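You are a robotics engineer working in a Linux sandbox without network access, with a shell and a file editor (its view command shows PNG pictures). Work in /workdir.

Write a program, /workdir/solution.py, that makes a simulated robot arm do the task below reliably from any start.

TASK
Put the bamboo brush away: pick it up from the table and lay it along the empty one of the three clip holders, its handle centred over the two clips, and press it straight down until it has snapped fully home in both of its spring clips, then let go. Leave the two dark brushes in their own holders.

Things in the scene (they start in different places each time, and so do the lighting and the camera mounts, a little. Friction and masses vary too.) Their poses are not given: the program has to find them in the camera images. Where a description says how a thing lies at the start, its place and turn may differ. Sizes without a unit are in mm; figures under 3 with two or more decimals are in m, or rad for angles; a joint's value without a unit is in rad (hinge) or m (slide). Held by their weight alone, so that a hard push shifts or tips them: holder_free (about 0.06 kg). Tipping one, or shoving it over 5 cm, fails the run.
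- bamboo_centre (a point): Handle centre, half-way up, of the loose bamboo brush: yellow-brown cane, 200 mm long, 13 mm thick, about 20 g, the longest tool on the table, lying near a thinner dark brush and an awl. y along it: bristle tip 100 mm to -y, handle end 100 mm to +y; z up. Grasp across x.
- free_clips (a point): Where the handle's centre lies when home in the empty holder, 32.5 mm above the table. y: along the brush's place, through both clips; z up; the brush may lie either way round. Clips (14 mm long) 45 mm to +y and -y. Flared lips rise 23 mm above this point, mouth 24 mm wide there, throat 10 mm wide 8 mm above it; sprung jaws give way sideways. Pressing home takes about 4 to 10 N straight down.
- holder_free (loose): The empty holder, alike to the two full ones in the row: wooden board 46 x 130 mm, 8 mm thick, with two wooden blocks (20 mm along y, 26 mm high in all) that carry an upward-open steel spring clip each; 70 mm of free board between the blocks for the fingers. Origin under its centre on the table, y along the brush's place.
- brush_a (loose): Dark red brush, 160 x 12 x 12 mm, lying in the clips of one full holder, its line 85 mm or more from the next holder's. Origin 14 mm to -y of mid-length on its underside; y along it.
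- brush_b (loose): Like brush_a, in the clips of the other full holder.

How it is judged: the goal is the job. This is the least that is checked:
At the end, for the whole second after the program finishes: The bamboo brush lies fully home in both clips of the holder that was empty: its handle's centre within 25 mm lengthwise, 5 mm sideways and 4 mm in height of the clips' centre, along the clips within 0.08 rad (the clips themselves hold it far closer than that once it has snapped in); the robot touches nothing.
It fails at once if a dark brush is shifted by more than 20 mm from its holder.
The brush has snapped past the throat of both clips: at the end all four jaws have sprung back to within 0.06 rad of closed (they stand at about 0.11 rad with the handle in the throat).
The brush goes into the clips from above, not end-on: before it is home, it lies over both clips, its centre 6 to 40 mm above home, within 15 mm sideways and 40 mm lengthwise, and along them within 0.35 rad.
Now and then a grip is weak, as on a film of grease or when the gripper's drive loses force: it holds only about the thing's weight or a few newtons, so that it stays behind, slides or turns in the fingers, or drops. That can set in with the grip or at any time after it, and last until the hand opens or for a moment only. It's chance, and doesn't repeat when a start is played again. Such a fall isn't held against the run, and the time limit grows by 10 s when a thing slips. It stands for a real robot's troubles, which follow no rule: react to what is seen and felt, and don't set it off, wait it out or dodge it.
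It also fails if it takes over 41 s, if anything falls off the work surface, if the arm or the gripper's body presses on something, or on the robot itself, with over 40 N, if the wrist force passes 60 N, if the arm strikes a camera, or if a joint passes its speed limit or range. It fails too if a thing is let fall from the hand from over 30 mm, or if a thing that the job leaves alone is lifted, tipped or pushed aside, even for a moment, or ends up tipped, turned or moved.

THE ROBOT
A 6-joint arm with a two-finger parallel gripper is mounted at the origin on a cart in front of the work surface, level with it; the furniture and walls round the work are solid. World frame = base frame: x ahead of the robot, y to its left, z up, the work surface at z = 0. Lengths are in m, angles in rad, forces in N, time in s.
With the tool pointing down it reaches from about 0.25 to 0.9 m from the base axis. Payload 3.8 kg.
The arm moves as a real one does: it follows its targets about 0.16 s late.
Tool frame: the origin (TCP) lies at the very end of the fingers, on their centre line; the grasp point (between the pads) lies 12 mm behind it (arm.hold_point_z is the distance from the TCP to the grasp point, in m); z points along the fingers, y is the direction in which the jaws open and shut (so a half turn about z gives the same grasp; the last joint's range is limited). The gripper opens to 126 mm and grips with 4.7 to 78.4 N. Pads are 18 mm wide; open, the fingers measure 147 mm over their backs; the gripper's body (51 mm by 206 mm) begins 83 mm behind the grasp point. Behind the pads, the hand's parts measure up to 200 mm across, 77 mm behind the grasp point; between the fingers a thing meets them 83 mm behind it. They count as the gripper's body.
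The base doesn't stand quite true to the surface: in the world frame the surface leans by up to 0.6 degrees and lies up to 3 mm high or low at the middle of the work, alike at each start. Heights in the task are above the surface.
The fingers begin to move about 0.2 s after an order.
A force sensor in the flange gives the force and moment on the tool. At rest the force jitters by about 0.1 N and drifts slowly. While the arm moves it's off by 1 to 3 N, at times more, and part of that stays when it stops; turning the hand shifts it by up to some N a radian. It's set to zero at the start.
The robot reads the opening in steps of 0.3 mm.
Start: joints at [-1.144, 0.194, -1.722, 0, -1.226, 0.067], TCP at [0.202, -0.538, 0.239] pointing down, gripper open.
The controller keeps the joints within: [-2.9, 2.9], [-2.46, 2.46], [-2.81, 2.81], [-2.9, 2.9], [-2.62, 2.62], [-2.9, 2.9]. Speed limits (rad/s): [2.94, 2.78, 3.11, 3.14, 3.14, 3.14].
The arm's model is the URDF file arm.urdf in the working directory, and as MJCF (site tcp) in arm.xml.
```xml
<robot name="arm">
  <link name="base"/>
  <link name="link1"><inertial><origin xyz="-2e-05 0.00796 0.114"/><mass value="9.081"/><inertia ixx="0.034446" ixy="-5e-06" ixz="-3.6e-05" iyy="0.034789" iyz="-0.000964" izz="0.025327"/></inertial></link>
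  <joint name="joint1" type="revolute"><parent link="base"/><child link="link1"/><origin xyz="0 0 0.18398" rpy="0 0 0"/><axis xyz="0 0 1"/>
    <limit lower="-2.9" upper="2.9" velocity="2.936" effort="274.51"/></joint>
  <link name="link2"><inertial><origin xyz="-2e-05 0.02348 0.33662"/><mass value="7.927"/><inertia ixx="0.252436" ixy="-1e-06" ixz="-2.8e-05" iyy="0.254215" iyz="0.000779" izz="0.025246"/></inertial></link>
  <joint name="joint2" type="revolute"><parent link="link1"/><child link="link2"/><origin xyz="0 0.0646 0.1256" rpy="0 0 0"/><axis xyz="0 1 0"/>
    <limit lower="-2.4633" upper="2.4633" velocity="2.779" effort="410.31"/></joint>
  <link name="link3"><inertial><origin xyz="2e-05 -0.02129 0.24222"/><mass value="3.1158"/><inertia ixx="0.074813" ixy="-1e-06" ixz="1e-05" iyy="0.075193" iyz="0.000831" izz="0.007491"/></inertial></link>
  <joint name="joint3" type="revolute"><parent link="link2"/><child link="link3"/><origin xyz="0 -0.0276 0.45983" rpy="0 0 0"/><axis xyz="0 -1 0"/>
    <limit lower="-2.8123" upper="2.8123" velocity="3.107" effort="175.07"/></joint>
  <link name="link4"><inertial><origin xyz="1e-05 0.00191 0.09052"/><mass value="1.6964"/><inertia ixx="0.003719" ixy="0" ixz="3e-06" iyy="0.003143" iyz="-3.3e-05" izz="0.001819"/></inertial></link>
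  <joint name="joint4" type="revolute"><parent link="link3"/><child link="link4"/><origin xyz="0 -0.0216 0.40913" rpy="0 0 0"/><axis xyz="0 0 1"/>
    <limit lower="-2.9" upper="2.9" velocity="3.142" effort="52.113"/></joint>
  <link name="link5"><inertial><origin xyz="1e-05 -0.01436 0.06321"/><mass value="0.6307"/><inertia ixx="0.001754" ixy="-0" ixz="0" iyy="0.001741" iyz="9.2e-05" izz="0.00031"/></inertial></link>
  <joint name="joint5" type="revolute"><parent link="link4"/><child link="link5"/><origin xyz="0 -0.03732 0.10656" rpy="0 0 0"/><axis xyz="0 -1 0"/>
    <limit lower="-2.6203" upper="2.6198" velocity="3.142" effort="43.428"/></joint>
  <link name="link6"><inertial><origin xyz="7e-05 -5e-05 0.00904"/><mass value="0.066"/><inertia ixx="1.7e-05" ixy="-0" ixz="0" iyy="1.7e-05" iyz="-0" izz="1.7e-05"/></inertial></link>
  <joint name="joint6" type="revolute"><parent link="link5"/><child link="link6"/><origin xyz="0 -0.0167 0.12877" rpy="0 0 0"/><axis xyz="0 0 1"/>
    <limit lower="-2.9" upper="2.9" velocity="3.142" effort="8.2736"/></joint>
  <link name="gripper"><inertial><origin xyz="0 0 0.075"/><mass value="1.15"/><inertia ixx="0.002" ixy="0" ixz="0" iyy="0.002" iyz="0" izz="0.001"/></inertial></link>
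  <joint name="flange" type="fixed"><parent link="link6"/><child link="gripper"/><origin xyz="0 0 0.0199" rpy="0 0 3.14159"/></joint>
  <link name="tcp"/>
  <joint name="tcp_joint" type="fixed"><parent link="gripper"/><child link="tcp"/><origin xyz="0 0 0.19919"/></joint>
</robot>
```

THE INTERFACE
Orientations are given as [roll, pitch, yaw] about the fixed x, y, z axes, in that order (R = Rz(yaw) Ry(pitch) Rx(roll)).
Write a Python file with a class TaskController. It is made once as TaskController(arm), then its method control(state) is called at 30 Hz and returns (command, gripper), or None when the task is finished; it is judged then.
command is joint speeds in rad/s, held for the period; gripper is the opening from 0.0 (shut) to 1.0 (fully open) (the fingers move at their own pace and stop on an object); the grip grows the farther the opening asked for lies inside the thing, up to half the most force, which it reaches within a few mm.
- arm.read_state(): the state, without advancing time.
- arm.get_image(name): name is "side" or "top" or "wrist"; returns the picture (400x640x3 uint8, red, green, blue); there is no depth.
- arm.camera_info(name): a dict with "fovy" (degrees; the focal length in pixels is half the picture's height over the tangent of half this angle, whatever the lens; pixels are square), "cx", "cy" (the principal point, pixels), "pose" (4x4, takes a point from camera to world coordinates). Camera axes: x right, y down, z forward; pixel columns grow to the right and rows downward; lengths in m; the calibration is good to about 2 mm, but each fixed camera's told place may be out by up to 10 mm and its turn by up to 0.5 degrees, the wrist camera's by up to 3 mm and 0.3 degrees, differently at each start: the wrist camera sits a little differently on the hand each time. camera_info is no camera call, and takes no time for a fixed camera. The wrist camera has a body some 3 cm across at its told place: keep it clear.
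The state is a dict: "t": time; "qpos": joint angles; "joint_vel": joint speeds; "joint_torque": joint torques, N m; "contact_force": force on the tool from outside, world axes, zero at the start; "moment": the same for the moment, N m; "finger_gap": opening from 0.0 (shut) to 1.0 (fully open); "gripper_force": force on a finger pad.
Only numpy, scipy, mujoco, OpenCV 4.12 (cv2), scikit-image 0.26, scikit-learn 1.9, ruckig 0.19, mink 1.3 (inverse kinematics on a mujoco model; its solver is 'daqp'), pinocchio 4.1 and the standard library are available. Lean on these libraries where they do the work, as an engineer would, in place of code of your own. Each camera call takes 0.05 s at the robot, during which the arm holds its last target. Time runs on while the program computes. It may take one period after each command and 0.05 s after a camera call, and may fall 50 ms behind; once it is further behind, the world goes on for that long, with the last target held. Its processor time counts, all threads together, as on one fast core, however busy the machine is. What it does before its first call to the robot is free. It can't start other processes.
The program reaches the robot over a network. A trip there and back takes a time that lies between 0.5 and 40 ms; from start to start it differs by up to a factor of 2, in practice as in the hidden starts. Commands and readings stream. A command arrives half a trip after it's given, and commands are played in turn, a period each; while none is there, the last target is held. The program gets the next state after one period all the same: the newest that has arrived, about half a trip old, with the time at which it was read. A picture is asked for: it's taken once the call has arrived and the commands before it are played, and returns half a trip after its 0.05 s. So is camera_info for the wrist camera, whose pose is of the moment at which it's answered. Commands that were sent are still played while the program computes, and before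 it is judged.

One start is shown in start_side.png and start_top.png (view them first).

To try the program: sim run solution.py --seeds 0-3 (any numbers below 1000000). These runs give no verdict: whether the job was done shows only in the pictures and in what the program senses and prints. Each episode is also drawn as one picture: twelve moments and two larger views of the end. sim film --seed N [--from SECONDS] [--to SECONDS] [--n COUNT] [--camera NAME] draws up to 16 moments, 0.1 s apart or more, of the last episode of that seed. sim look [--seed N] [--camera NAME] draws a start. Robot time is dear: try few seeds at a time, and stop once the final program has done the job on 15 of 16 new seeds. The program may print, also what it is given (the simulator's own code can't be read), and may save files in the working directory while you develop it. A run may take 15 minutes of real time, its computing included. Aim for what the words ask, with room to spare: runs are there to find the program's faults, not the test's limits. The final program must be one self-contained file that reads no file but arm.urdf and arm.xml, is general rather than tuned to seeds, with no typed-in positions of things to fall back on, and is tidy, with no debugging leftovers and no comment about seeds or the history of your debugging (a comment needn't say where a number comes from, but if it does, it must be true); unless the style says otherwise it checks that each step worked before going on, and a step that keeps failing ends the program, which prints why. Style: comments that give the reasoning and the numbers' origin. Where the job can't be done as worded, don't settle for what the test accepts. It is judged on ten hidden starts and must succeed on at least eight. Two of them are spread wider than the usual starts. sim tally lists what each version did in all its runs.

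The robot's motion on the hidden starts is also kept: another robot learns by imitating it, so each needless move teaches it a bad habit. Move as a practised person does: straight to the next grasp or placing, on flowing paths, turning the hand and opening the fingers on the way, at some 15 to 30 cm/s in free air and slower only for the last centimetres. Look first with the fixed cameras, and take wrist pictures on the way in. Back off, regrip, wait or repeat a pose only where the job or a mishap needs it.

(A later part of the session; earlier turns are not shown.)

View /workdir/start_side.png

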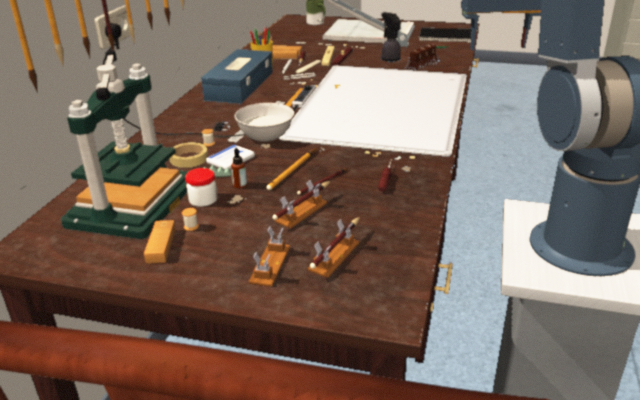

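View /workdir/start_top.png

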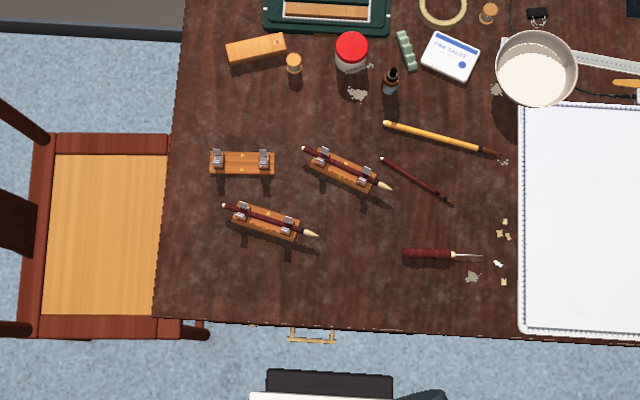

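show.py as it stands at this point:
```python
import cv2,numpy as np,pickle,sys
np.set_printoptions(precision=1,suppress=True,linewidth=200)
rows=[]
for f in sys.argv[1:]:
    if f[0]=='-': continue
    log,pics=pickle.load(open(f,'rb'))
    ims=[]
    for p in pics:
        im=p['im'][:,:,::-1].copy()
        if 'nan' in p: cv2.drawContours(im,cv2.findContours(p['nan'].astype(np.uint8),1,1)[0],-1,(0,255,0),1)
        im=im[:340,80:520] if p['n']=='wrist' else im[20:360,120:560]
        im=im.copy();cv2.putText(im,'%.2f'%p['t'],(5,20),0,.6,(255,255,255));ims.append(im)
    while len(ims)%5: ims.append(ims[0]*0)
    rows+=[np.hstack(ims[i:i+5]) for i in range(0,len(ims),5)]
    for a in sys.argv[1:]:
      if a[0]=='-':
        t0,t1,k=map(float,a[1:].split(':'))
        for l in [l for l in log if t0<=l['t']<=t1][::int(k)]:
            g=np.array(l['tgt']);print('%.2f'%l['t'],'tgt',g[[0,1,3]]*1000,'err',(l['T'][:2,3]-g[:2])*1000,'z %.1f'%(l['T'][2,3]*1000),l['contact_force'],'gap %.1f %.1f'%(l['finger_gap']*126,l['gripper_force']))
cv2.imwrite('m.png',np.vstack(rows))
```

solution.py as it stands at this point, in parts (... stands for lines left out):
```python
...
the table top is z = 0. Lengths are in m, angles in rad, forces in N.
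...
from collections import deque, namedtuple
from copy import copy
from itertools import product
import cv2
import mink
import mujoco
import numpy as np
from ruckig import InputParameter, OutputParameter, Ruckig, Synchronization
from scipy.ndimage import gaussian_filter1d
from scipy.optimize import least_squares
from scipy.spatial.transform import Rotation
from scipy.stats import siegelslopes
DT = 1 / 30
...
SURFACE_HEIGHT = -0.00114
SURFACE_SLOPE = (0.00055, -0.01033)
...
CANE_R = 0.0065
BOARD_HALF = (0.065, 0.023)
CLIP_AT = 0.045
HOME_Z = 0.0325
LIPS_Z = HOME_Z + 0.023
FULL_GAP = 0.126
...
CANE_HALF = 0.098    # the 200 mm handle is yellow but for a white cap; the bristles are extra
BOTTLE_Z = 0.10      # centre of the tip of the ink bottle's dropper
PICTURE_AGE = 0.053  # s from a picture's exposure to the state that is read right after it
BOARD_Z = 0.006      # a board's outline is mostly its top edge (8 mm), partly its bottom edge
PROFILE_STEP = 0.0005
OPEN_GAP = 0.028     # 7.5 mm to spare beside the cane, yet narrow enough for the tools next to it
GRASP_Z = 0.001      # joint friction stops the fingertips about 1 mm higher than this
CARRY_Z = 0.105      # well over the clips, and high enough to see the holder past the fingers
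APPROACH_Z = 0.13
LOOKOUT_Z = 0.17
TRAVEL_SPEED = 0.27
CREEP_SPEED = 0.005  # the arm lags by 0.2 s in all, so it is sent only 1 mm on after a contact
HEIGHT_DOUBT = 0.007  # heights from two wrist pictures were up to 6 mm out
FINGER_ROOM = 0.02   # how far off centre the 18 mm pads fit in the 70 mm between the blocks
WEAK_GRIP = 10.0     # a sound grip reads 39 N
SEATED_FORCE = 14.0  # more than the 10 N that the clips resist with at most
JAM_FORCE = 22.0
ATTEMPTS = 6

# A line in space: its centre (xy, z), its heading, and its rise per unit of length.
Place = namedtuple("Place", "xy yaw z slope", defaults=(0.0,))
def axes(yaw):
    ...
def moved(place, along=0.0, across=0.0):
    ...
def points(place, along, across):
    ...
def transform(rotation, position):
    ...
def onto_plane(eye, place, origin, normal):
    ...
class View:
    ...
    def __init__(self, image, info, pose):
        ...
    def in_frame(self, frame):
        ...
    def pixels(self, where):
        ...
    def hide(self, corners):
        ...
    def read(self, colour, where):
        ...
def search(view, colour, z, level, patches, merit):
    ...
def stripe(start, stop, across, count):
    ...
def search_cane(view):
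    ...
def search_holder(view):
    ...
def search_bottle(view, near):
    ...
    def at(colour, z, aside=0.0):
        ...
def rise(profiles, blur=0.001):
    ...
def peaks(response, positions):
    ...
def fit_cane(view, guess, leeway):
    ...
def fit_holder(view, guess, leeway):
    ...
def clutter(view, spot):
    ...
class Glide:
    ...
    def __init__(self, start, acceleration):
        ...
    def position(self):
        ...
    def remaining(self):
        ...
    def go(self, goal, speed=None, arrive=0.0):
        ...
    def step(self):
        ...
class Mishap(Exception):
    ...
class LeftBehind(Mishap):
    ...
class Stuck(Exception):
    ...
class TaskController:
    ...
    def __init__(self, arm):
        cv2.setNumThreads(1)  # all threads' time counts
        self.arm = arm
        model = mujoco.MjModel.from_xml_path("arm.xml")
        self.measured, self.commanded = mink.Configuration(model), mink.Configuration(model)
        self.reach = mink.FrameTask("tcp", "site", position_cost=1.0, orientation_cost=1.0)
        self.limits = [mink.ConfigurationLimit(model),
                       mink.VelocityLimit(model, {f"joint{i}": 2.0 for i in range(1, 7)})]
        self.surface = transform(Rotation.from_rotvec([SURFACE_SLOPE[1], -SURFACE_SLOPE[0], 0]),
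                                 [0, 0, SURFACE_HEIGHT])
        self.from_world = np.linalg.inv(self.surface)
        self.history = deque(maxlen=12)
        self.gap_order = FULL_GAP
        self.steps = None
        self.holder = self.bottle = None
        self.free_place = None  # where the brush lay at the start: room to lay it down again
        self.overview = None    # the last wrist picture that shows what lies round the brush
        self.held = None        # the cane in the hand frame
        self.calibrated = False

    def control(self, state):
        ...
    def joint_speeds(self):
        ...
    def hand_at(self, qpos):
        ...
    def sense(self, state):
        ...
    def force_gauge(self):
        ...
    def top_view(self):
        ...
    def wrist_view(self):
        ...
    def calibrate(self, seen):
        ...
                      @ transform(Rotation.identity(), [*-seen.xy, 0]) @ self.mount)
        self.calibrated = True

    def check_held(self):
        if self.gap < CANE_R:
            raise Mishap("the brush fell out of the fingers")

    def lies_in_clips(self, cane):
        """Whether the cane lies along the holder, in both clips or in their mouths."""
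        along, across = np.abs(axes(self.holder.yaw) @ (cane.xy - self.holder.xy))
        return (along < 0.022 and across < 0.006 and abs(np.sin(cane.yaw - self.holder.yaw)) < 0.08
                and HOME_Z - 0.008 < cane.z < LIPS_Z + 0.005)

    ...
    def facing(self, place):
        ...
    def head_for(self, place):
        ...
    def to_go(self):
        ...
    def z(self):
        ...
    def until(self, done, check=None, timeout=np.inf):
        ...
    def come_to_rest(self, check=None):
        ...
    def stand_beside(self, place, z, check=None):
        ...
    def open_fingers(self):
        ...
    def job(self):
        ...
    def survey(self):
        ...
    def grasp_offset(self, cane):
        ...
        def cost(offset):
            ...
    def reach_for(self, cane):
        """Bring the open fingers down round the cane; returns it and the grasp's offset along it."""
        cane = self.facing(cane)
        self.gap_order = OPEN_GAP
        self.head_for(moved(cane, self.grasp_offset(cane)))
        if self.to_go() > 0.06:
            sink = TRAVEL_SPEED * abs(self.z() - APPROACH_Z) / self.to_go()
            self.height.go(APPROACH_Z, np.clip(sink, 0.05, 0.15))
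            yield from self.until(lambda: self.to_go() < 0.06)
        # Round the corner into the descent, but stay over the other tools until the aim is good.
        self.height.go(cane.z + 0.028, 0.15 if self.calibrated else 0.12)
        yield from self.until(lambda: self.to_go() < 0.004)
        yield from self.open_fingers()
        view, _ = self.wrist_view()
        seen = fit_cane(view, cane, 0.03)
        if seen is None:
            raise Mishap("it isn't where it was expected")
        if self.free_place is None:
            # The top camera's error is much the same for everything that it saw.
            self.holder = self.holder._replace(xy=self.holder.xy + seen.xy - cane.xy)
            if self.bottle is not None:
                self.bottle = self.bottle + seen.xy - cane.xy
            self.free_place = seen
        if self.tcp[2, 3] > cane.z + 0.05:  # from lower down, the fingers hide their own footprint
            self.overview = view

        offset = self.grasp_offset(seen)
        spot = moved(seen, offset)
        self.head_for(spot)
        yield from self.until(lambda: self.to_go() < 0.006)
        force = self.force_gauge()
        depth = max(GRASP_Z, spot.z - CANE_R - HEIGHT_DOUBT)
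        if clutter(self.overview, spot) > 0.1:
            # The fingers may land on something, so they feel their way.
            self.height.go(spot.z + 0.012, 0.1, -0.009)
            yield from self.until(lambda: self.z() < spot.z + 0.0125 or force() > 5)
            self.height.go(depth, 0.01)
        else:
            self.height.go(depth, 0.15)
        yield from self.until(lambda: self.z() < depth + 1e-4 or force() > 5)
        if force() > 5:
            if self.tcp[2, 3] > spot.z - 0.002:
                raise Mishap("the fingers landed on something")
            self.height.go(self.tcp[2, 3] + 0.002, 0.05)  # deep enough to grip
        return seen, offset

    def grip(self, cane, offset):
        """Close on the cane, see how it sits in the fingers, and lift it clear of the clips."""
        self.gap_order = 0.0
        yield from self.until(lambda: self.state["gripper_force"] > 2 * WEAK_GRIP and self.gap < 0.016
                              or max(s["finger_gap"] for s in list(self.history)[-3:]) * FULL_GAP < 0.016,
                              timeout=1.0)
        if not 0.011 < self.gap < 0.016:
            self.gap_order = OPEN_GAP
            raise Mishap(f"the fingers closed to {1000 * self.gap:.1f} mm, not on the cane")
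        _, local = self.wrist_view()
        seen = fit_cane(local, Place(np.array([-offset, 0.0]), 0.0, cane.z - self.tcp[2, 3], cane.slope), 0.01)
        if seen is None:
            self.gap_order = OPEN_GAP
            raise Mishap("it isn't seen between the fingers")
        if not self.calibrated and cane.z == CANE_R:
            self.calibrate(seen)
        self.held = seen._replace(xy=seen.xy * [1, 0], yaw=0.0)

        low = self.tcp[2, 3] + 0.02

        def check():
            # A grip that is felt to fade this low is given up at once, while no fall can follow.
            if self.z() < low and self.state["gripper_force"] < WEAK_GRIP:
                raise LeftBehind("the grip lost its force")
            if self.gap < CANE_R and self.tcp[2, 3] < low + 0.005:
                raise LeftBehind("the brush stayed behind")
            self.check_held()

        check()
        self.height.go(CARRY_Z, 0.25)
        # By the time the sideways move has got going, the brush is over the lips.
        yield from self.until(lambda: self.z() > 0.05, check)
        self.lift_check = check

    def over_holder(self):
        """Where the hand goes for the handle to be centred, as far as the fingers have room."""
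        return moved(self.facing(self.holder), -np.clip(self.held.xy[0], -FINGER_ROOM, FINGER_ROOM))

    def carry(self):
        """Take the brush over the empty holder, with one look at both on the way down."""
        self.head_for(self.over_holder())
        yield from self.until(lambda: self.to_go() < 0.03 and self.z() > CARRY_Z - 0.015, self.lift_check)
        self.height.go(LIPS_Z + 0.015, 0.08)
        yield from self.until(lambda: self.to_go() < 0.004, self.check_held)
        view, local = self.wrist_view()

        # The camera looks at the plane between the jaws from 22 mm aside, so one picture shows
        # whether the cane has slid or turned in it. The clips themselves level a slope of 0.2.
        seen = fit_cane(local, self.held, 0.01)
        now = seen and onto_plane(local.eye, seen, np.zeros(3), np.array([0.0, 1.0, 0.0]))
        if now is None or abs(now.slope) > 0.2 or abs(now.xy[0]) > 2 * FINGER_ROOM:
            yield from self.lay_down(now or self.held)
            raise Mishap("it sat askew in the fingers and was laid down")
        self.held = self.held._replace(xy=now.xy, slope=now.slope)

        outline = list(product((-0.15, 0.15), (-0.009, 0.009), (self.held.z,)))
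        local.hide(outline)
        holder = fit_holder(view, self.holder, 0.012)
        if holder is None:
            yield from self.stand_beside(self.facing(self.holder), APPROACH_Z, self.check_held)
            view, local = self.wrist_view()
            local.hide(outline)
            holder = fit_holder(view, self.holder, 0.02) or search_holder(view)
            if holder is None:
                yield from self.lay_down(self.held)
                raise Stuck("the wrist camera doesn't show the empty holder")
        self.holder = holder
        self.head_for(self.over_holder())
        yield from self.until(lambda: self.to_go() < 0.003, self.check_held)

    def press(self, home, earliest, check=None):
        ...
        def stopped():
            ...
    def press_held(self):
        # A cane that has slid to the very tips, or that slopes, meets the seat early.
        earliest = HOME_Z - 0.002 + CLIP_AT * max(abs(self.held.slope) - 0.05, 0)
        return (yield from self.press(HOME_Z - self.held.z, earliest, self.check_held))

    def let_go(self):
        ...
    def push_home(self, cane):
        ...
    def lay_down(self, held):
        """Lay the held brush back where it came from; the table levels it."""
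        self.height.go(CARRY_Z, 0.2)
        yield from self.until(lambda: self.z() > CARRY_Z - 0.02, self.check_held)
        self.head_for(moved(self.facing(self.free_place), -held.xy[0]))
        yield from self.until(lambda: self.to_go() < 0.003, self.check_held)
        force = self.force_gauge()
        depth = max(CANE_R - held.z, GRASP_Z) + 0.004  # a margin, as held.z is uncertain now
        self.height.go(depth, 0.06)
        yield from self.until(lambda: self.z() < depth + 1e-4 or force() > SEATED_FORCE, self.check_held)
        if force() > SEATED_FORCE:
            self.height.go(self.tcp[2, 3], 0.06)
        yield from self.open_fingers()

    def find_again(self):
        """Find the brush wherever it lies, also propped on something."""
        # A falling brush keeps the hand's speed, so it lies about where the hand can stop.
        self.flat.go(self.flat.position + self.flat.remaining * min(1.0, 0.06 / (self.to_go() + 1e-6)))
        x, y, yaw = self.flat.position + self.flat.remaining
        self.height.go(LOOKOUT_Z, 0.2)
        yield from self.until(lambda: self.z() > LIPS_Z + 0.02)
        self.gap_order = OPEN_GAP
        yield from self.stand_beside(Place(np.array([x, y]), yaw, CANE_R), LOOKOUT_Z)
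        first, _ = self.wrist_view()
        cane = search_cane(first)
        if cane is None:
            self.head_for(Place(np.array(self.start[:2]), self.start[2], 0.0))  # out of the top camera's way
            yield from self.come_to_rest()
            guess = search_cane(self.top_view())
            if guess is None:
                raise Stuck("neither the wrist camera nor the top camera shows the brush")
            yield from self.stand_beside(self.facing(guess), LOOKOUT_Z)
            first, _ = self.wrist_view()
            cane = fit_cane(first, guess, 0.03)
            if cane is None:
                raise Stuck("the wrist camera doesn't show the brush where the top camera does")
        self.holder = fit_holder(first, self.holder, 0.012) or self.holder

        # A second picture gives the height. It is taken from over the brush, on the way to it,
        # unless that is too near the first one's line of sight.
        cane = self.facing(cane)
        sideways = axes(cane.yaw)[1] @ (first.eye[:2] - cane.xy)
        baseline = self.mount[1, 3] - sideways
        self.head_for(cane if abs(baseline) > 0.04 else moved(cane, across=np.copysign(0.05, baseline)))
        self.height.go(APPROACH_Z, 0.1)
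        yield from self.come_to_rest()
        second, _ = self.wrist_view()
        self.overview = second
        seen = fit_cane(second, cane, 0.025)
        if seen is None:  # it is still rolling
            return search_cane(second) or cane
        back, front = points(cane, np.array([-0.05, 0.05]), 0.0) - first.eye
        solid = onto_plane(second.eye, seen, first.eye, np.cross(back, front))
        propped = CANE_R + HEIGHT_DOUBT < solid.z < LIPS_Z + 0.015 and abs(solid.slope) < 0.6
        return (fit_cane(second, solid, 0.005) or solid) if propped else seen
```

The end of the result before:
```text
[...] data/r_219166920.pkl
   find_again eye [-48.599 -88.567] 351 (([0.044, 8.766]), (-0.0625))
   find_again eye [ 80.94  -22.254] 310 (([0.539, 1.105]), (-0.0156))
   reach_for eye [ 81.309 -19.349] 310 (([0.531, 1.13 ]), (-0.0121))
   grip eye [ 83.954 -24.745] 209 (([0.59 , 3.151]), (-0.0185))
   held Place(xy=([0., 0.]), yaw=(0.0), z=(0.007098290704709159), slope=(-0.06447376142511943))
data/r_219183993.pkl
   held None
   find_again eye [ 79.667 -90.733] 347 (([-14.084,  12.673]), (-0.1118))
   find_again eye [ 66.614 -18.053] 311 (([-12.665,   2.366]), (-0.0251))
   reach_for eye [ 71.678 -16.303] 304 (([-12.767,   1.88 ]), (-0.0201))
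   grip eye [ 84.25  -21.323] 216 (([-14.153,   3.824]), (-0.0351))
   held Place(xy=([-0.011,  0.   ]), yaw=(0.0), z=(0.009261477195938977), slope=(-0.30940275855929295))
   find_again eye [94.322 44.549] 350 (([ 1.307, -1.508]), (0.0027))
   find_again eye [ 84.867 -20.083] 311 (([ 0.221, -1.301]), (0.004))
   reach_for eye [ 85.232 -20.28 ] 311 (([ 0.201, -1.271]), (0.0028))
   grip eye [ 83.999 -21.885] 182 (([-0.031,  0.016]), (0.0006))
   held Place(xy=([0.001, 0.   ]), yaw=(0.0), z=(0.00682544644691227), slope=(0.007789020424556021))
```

```bash
cd /workdir; python show.py data/r_219152136.pkl -9.9:14.2:3; sim film --seed 21 --from 6.6 --to 14 --n 12 --camera side
```

View /workdir/pics/part_0_21.png

```text
9.91 tgt [575.7  65.5  48.2] err [ 0.3 -0.5] z 75.7 [ 1.5 -1.  -0.1] gap 27.9 0.0
10.01 tgt [575.7  65.5  33.2] err [0.5 0.1] z 60.8 [ 1.3 -0.6  0.3] gap 27.9 0.0
10.11 tgt [575.7  65.5  19.1] err [0.7 0.5] z 46.0 [ 1.  -1.   1.1] gap 27.9 0.0
10.21 tgt [575.7  65.5  10.8] err [0.6 0.7] z 31.3 [ 1.4 -1.4  0.2] gap 27.9 0.0
10.31 tgt [575.7  65.5   9.2] err [-0.1  0.7] z 18.5 [ 1.2 -1.1 -0.7] gap 27.9 0.0
10.41 tgt [575.7  65.5   9.2] err [-0.6  0.7] z 11.3 [ 0.4 -0.8  0.3] gap 27.9 0.0
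10.51 tgt [575.7  65.5   9.2] err [0.1 0.9] z 9.9 [ 0.7 -1.9 -0.4] gap 27.9 0.0
10.61 tgt [575.7  65.5   9.2] err [0.6 0.8] z 9.9 [ 1.1 -1.3  0.1] gap 20.4 0.0
10.76 tgt [575.7  65.5   9.5] err [0.9 0.5] z 10.0 [ 1.1 -1.3  0.4] gap 11.5 39.2
10.86 tgt [575.7  65.5  14. ] err [0.9 0.5] z 10.0 [ 0.9 -1.3  0.4] gap 11.5 39.2
10.96 tgt [575.7  65.5  27.1] err [0.9 0.4] z 10.0 [ 0.9 -1.3  0.3] gap 11.5 39.2
11.06 tgt [575.7  65.5  48. ] err [-1.1 -0. ] z 13.2 [ 0.4 -0.8 -2.3] gap 11.5 39.2
11.16 tgt [575.8  65.7  71.3] err [-4.6 -1.2] z 26.5 [ 0.2 -1.6 -2.3] gap 11.5 39.2
11.26 tgt [577.3  69.8  90.8] err [-5.7 -5.5] z 47.8 [ 0.6 -0.9 -0.9] gap 11.5 39.2
11.36 tgt [581.4  81.4 101.9] err [ -7.6 -16. ] z 70.8 [ 1.2 -1.6  0.4] gap 11.5 39.2
11.46 tgt [588.4 100.9 104.9] err [-11.2 -29.9] z 89.2 [ 0.1 -1.8  0.1] gap 11.5 39.2
11.56 tgt [597.1 125.3 105. ] err [-14.2 -41.4] z 100.8 [-0.2 -1.9 -0.4] gap 11.5 39.2
11.66 tgt [606.1 150.4 105. ] err [-13.7 -45.6] z 108.5 [ 1.3 -1.3 -1. ] gap 11.5 39.2
11.76 tgt [614.9 175.2 105. ] err [-13.7 -46. ] z 109.7 [ 0.8 -1.   0.3] gap 11.5 39.2
11.86 tgt [622.4 196.1 105. ] err [-13.1 -42.1] z 109.1 [ 0.8 -1.3 -0. ] gap 11.5 39.2
11.96 tgt [627.2 209.4 104. ] err [ -9.6 -31.5] z 108.8 [-0.4 -0.4  0.7] gap 11.5 39.2
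12.06 tgt [629.1 214.9  97.9] err [ -1.8 -10. ] z 107.7 [1.3 0.7 1.1] gap 11.5 39.2
12.21 tgt [629.4 215.1  88.3] err [ 0.1 -2.7] z 103.8 [1.2 0.6 0.3] gap 11.5 39.2
12.31 tgt [629.5 215.   78.3] err [-1.5 -1.5] z 97.4 [-0.4 -1.4  0.2] gap 11.5 39.2
12.41 tgt [629.5 215.   68.3] err [ 1.4 -0.2] z 89.7 [ 1.6 -0.5 -0.1] gap 11.5 39.2
12.51 tgt [629.5 215.   59.5] err [3.3 0.7] z 80.5 [ 1.  -0.8  0.7] gap 11.5 39.2
12.61 tgt [629.5 215.   55. ] err [2.1 0.4] z 69.4 [ 0.4 -0.7 -0.3] gap 11.5 39.2
12.71 tgt [629.5 215.   51.1] err [ 0.6 -0.1] z 60.3 [ 0.5  0.2 -0.7] gap 11.5 39.2
12.81 tgt [629.5 215.   47.1] err [ 0.6 -0. ] z 55.3 [ 0.8 -0.2  0.2] gap 11.5 39.2
12.91 tgt [629.5 215.   43.1] err [1.2 0.3] z 52.1 [-0.6 -1.3  6.7] gap 11.5 39.2
13.01 tgt [629.5 215.   39.1] err [1.5 1. ] z 48.6 [0.3 0.2 3.1] gap 11.5 39.2
13.11 tgt [629.5 215.   37.1] err [1.2 0.9] z 44.1 [ 1.  -0.6  3.2] gap 11.5 39.2
13.21 tgt [629.5 215.   36.6] err [0.8 0.8] z 40.0 [ 1.3 -0.9  2.5] gap 11.5 39.2
13.31 tgt [629.5 215.   36.1] err [0.4 0.7] z 37.9 [ 0.6 -0.4 -0.7] gap 11.5 39.2
13.41 tgt [629.5 215.   35.6] err [0.2 0.6] z 37.1 [ 0.6  0.1 -0.5] gap 11.5 39.2
13.51 tgt [629.5 215.   35.1] err [0.4 0.7] z 36.8 [ 0.8 -0.3 -0.8] gap 11.5 39.2
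13.61 tgt [629.5 215.   34.6] err [0.6 0.8] z 36.5 [ 1.3 -0.6 -0.4] gap 11.5 39.2
13.71 tgt [629.5 215.   34.1] err [0.6 0.8] z 36.0 [ 1.4 -0.7 -0.7] gap 11.5 39.2
13.81 tgt [629.5 215.   33.6] err [0.7 0.9] z 35.9 [-0.3 -0.7  8. ] gap 11.5 39.2
13.91 tgt [629.5 215.   33.1] err [0.7 0.9] z 35.8 [-0.8 -1.1 11.7] gap 11.5 39.2
14.01 tgt [629.5 215.   33. ] err [0.7 0.9] z 35.8 [-1.8 -1.3 16.9] gap 11.5 39.2
14.11 tgt [629.5 215.   35.3] err [0.7 0.9] z 35.7 [-1.9 -1.3 19.8] gap 11.5 39.2
picture: /workdir/pics/part_1_21.png
```

```text
The path /workdir/pics/part_0_21.png does not exist. Please provide a valid path.
```

```bash
cd /workdir; cat > t8.py <<'E'
import pickle,glob
from solution import *
np.set_printoptions(precision=3,suppress=True,linewidth=200)
i=pickle.load(open('data/first.pkl','rb'))[1][0]['i']
def fit(p,mode):
    v=View(p['im'],i,i['pose']);v.projection=p['Pl'];v.eye=p['eyel']
    r,g,b=cv2.split(p['im'].astype(np.float32))
    if mode==1: v.cane=(2*g-r-b)/450
    if mode==2: v.cane=(g-b)/450
    if mode==3: v.cane=np.maximum(v.cane,0.0)
    v.cane[p['nan']]=np.nan
    return fit_cane(v,Place(np.zeros(2),0.,.0046),.01)
for f in sorted(glob.glob('data/r_*')):
    log,P=pickle.load(open(f,'rb'))
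    for k,p in enumerate(P):
        if p.get('phase')=='carry' and P[k-1]['phase']=='grip':
            o=[]
            for m in range(4):
                q=dict(P[k-1],Pl=p['Pl']);a,b=fit(q,m),fit(p,m)
                o.append('%6.1f %6.3f |'%((b.xy[1]-a.xy[1])*8e3,(b.yaw-a.yaw)*8) if a and b else '   None       |')
            print(f,k,*o)
E
python t8.py
```

```text
data/r_218849833.pkl 3    0.7 -0.001 |    1.5 -0.005 |   -1.0  0.006 |   -0.8  0.023 |
data/r_218850401.pkl 3    0.9 -0.012 |    0.7 -0.010 |    3.4 -0.043 |   -0.5  0.006 |
data/r_218854413.pkl 3    1.6 -0.024 |    2.0 -0.025 |    4.5 -0.053 |    0.3 -0.013 |
data/r_218866423.pkl 3    3.3 -0.054 |    1.8 -0.029 |    1.9 -0.033 |    1.3 -0.026 |
data/r_219019324.pkl 7   -0.9  0.027 |   -2.6  0.056 |   -4.0  0.061 |   -3.1  0.065 |
data/r_219020545.pkl 7    1.3 -0.031 |    1.7 -0.027 |    0.0 -0.014 |    1.8 -0.025 |
data/r_219021667.pkl 7    4.9 -0.051 |    5.2 -0.054 |    8.8 -0.102 |    4.0 -0.039 |
data/r_219136518.pkl 3   15.6  0.121 |  -22.8  0.258 |   27.3 -0.341 |  -18.4  0.203 |
data/r_219136518.pkl 8    5.0 -0.055 |    3.4 -0.036 |    3.5 -0.042 |    2.4 -0.020 |
data/r_219152136.pkl 9    9.5 -0.113 |   11.8 -0.135 |   12.9 -0.178 |    4.7 -0.031 |
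data/r_219166920.pkl 9    3.9  0.082 |    4.5  0.060 |    1.9  0.103 |    5.1  0.039 |
data/r_219183993.pkl 3    None       |    None       |   -8.0 -0.795 |    None       |
data/r_219183993.pkl 8    3.0 -0.053 |   -0.3 -0.020 |    1.4 -0.057 |   -1.3  0.009 |
data/r_219183993.pkl 13    1.9  0.001 |    1.2  0.011 |   -0.9  0.051 |   -0.3  0.029 |
```

```bash
cd /workdir; python - <<'E'
s=open('solution.py').read()
def R(a,b):
    global s
    assert s.count(a)==1,(a,s.count(a));s=s.replace(a,b)
R("HEIGHT_DOUBT = 0.007  # heights from two wrist pictures were up to 6 mm out\n","")
R("depth = max(GRASP_Z, spot.z - CANE_R - HEIGHT_DOUBT)","""# A propped cane is taken deep between the pads, as its height may be 15 mm out.
        depth = max(GRASP_Z, spot.z - 0.02)""")
R("        if not 0.011 < self.gap < 0.016:","        if not 0.012 < self.gap < 0.016:  # under 12 mm, at best the very tips have caught it")
R("        self.holder = fit_holder(first, self.holder, 0.012) or self.holder\n","")
R("abs(baseline) > 0.04 else","abs(baseline) > 0.06 else")
R('''        propped = CANE_R + HEIGHT_DOUBT < solid.z < LIPS_Z + 0.015 and abs(solid.slope) < 0.6
        return (fit_cane(second, solid, 0.005) or solid) if propped else seen
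''','''        if solid.z < CANE_R + 0.008:  # flat on the table, to within what two pictures can tell
            return seen
        solid = solid._replace(z=min(solid.z, LIPS_Z + CANE_R), slope=np.clip(solid.slope, -0.5, 0.5))
        return fit_cane(second, solid, 0.005) or solid
''')
R('''        return (along < 0.022 and across < 0.006 and abs(np.sin(cane.yaw - self.holder.yaw)) < 0.08
                and HOME_Z - 0.008 < cane.z < LIPS_Z + 0.005)''','''        return along < 0.022 and across < 0.006 and abs(np.sin(cane.yaw - self.holder.yaw)) < 0.08''')
R('''        # A cane that has slid to the very tips, or that slopes, meets the seat early.
        earliest = HOME_Z - 0.002 + CLIP_AT * max(abs(self.held.slope) - 0.05, 0)
        return (yield from self.press(HOME_Z - self.held.z, earliest, self.check_held))
''','''        """Press the held brush into the clips; returns whether it was felt to seat."""
        # A cane that has slid to the very tips meets the seat early, and so does one that slopes
        # (by more than the 0.05 that the pictures scatter by).
        earliest = HOME_Z - 0.002 + CLIP_AT * max(abs(self.held.slope) - 0.05, 0)
        # However deep the cane sits in them, the fingers must stop short of the 8 mm board.
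        home = max(HOME_Z - self.held.z, 0.015)
        return (yield from self.press(home, earliest, self.check_held))
''')
a=s.index("        low = self.tcp[2, 3] + 0.02");b=s.index("    def over_holder")
s=s[:a]+'''        self.grip_z = self.tcp[2, 3]
        self.check_lifted()
        self.height.go(CARRY_Z, 0.25)
        # By the time the sideways move has got going, the brush is over the lips.
        yield from self.until(lambda: self.z() > 0.05, self.check_lifted)

'''+s[b:]
R("        self.held = seen._replace(xy=seen.xy * [1, 0], yaw=0.0)\n\n","        self.held = seen._replace(xy=seen.xy * [1, 0], yaw=0.0)\n")
R("self.lift_check)","self.check_lifted)")
R('''    def lies_in_clips(''','''    def check_lifted(self):
        """As check_held, but a grip that fails within 2 cm of the grasp can be made anew on the spot."""
        # Only this low is a grip that is felt to fade let go of: no real fall can follow.
        if self.z() < self.grip_z + 0.02 and self.state["gripper_force"] < WEAK_GRIP:
            raise LeftBehind("the grip lost its force")
        if self.gap < CANE_R and self.tcp[2, 3] < self.grip_z + 0.025:
            raise LeftBehind("the brush stayed behind")
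        self.check_held()

    def lies_in_clips(''')
R("        self.calibrated = False\n","        self.grip_z = None      # the fingertips' height at the last grasp\n        self.calibrated = False\n")
R('''        depth = max(CANE_R - held.z, GRASP_Z) + 0.004  # a margin, as held.z is uncertain now
''','''        depth = CANE_R + 0.003  # clear of the table even for a cane that has slid to the very tips
''')
R("self.height.go(cane.z + 0.028, 0.15 if self.calibrated else 0.12)","self.height.go(cane.z + 0.028, 0.12)")
open('solution.py','w').write(s)
E
cat > drop.txt <<'E'
_sb=search_bottle;_fh=fit_holder;_sc=search_cane;_C={}
def _inj(s,r):
    if 'mode' not in _C:
        _C['mode']=1
    if s.phase=='carry' and s.count['carry']==1 and _C.get('drop'):
        if not hasattr(s,'d0'): s.d0=s.to_go()*.6;s.n=0
        if s.to_go()<s.d0 and s.n<3:
            s.n+=1;return r[0],0.2
    _C['s']=s
    return r
TaskController.inject=_inj
def search_bottle(v,near):
    _C['drop']=near[0]>.55;print('mode drop+top' if _C['drop'] else 'mode bottle+aside')
    return None if _C['drop'] else near+[.08,.003]
def fit_holder(v,g,l):
    if 's' in _C and _C['s'].phase=='carry' and not _C['drop'] and 'h' not in _C: _C['h']=1;return None
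    return _fh(v,g,l)
def search_cane(v):
    if 's' in _C and 'c' not in _C: _C['c']=1;return None
    return _sc(v)
E
cat solution.py wrap.txt drop.txt > dev.py; sim run dev.py --seeds 21,40,17 | tee out.txt; python show.py $(grep -o 'data/r_.*pkl' out.txt)
```

View /workdir/m.png

```text
seed 21: ran (24.09 s)
  peaks (forces smoothed over 0.04 s; joint_speed as a share of its limit): {'wrist_N': 19.67, 'joint_speed': 0.3}
  printed:
    mode drop+top
    3.3 reach_for (609.5 -208.1 z6.5 yaw -2.058 sl -0.000) off 0.000 bottle None
    Looking for the brush: the brush fell out of the fingers.
    14.1 find_again (618.3 9.3 z49.1 yaw -1.900 sl 0.011)
    15.1 reach_for (618.3 9.0 z49.1 yaw -1.901 sl 0.011) off 0.000 bottle None
    17.1 carry (630.0 218.8 z6.0 yaw 1.445 sl 0.000) -> (629.4 214.4 z6.0 yaw 1.457 sl 0.000) held (0.6 0.0 z19.1 yaw 0.000 sl -0.005)
    21.8 press True dz -1.1
    22.8 let_go (629.4 214.6 z32.5 yaw -1.683 sl -0.000) holder (629.5 214.1 z6.0 yaw 1.452 sl 0.000)
    The brush is home.
    data/r_219403618.pkl
seed 40: ran (11.51 s)
  peaks (forces smoothed over 0.04 s; joint_speed as a share of its limit): {'wrist_N': 24.4, 'joint_speed': 0.33}
  printed:
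    mode bottle+aside
    2.8 reach_for (408.2 -195.7 z6.5 yaw -1.780 sl -0.000) off 0.018 bottle [ 0.488 -0.193]
    6.7 carry (584.7 75.8 z6.0 yaw 1.437 sl 0.000) -> (583.6 74.5 z6.0 yaw 1.434 sl 0.000) held (-17.7 0.0 z4.7 yaw 0.000 sl 0.025)
    9.3 press True dz -0.1
    10.2 let_go (584.3 73.6 z32.5 yaw -1.708 sl -0.000) holder (584.9 73.8 z6.0 yaw 1.425 sl 0.000)
    The brush is home.
    data/r_219373533.pkl
seed 17: ran (11.77 s)
  peaks (forces smoothed over 0.04 s; joint_speed as a share of its limit): {'wrist_N': 26.33, 'joint_speed': 0.32}
  printed:
    mode bottle+aside
    3.3 reach_for (438.7 -69.2 z6.5 yaw -1.248 sl -0.000) off -0.016 bottle [ 0.519 -0.066]
    7.2 carry (373.5 204.8 z6.0 yaw 1.527 sl 0.000) -> (372.0 203.8 z6.0 yaw 1.545 sl 0.000) held (16.7 0.0 z4.4 yaw 0.000 sl 0.011)
    9.6 press True dz -0.1
    10.5 let_go (372.8 205.0 z32.5 yaw -1.598 sl -0.000) holder (372.3 204.8 z6.0 yaw 1.544 sl 0.000)
    The brush is home.
    data/r_219369511.pkl
seed 17 drawn, picture: /workdir/pics/film_24_17.png
seed 21 drawn, picture: /workdir/pics/film_24_21.png
seed 40 drawn, picture: /workdir/pics/film_24_40.png
3 run
```

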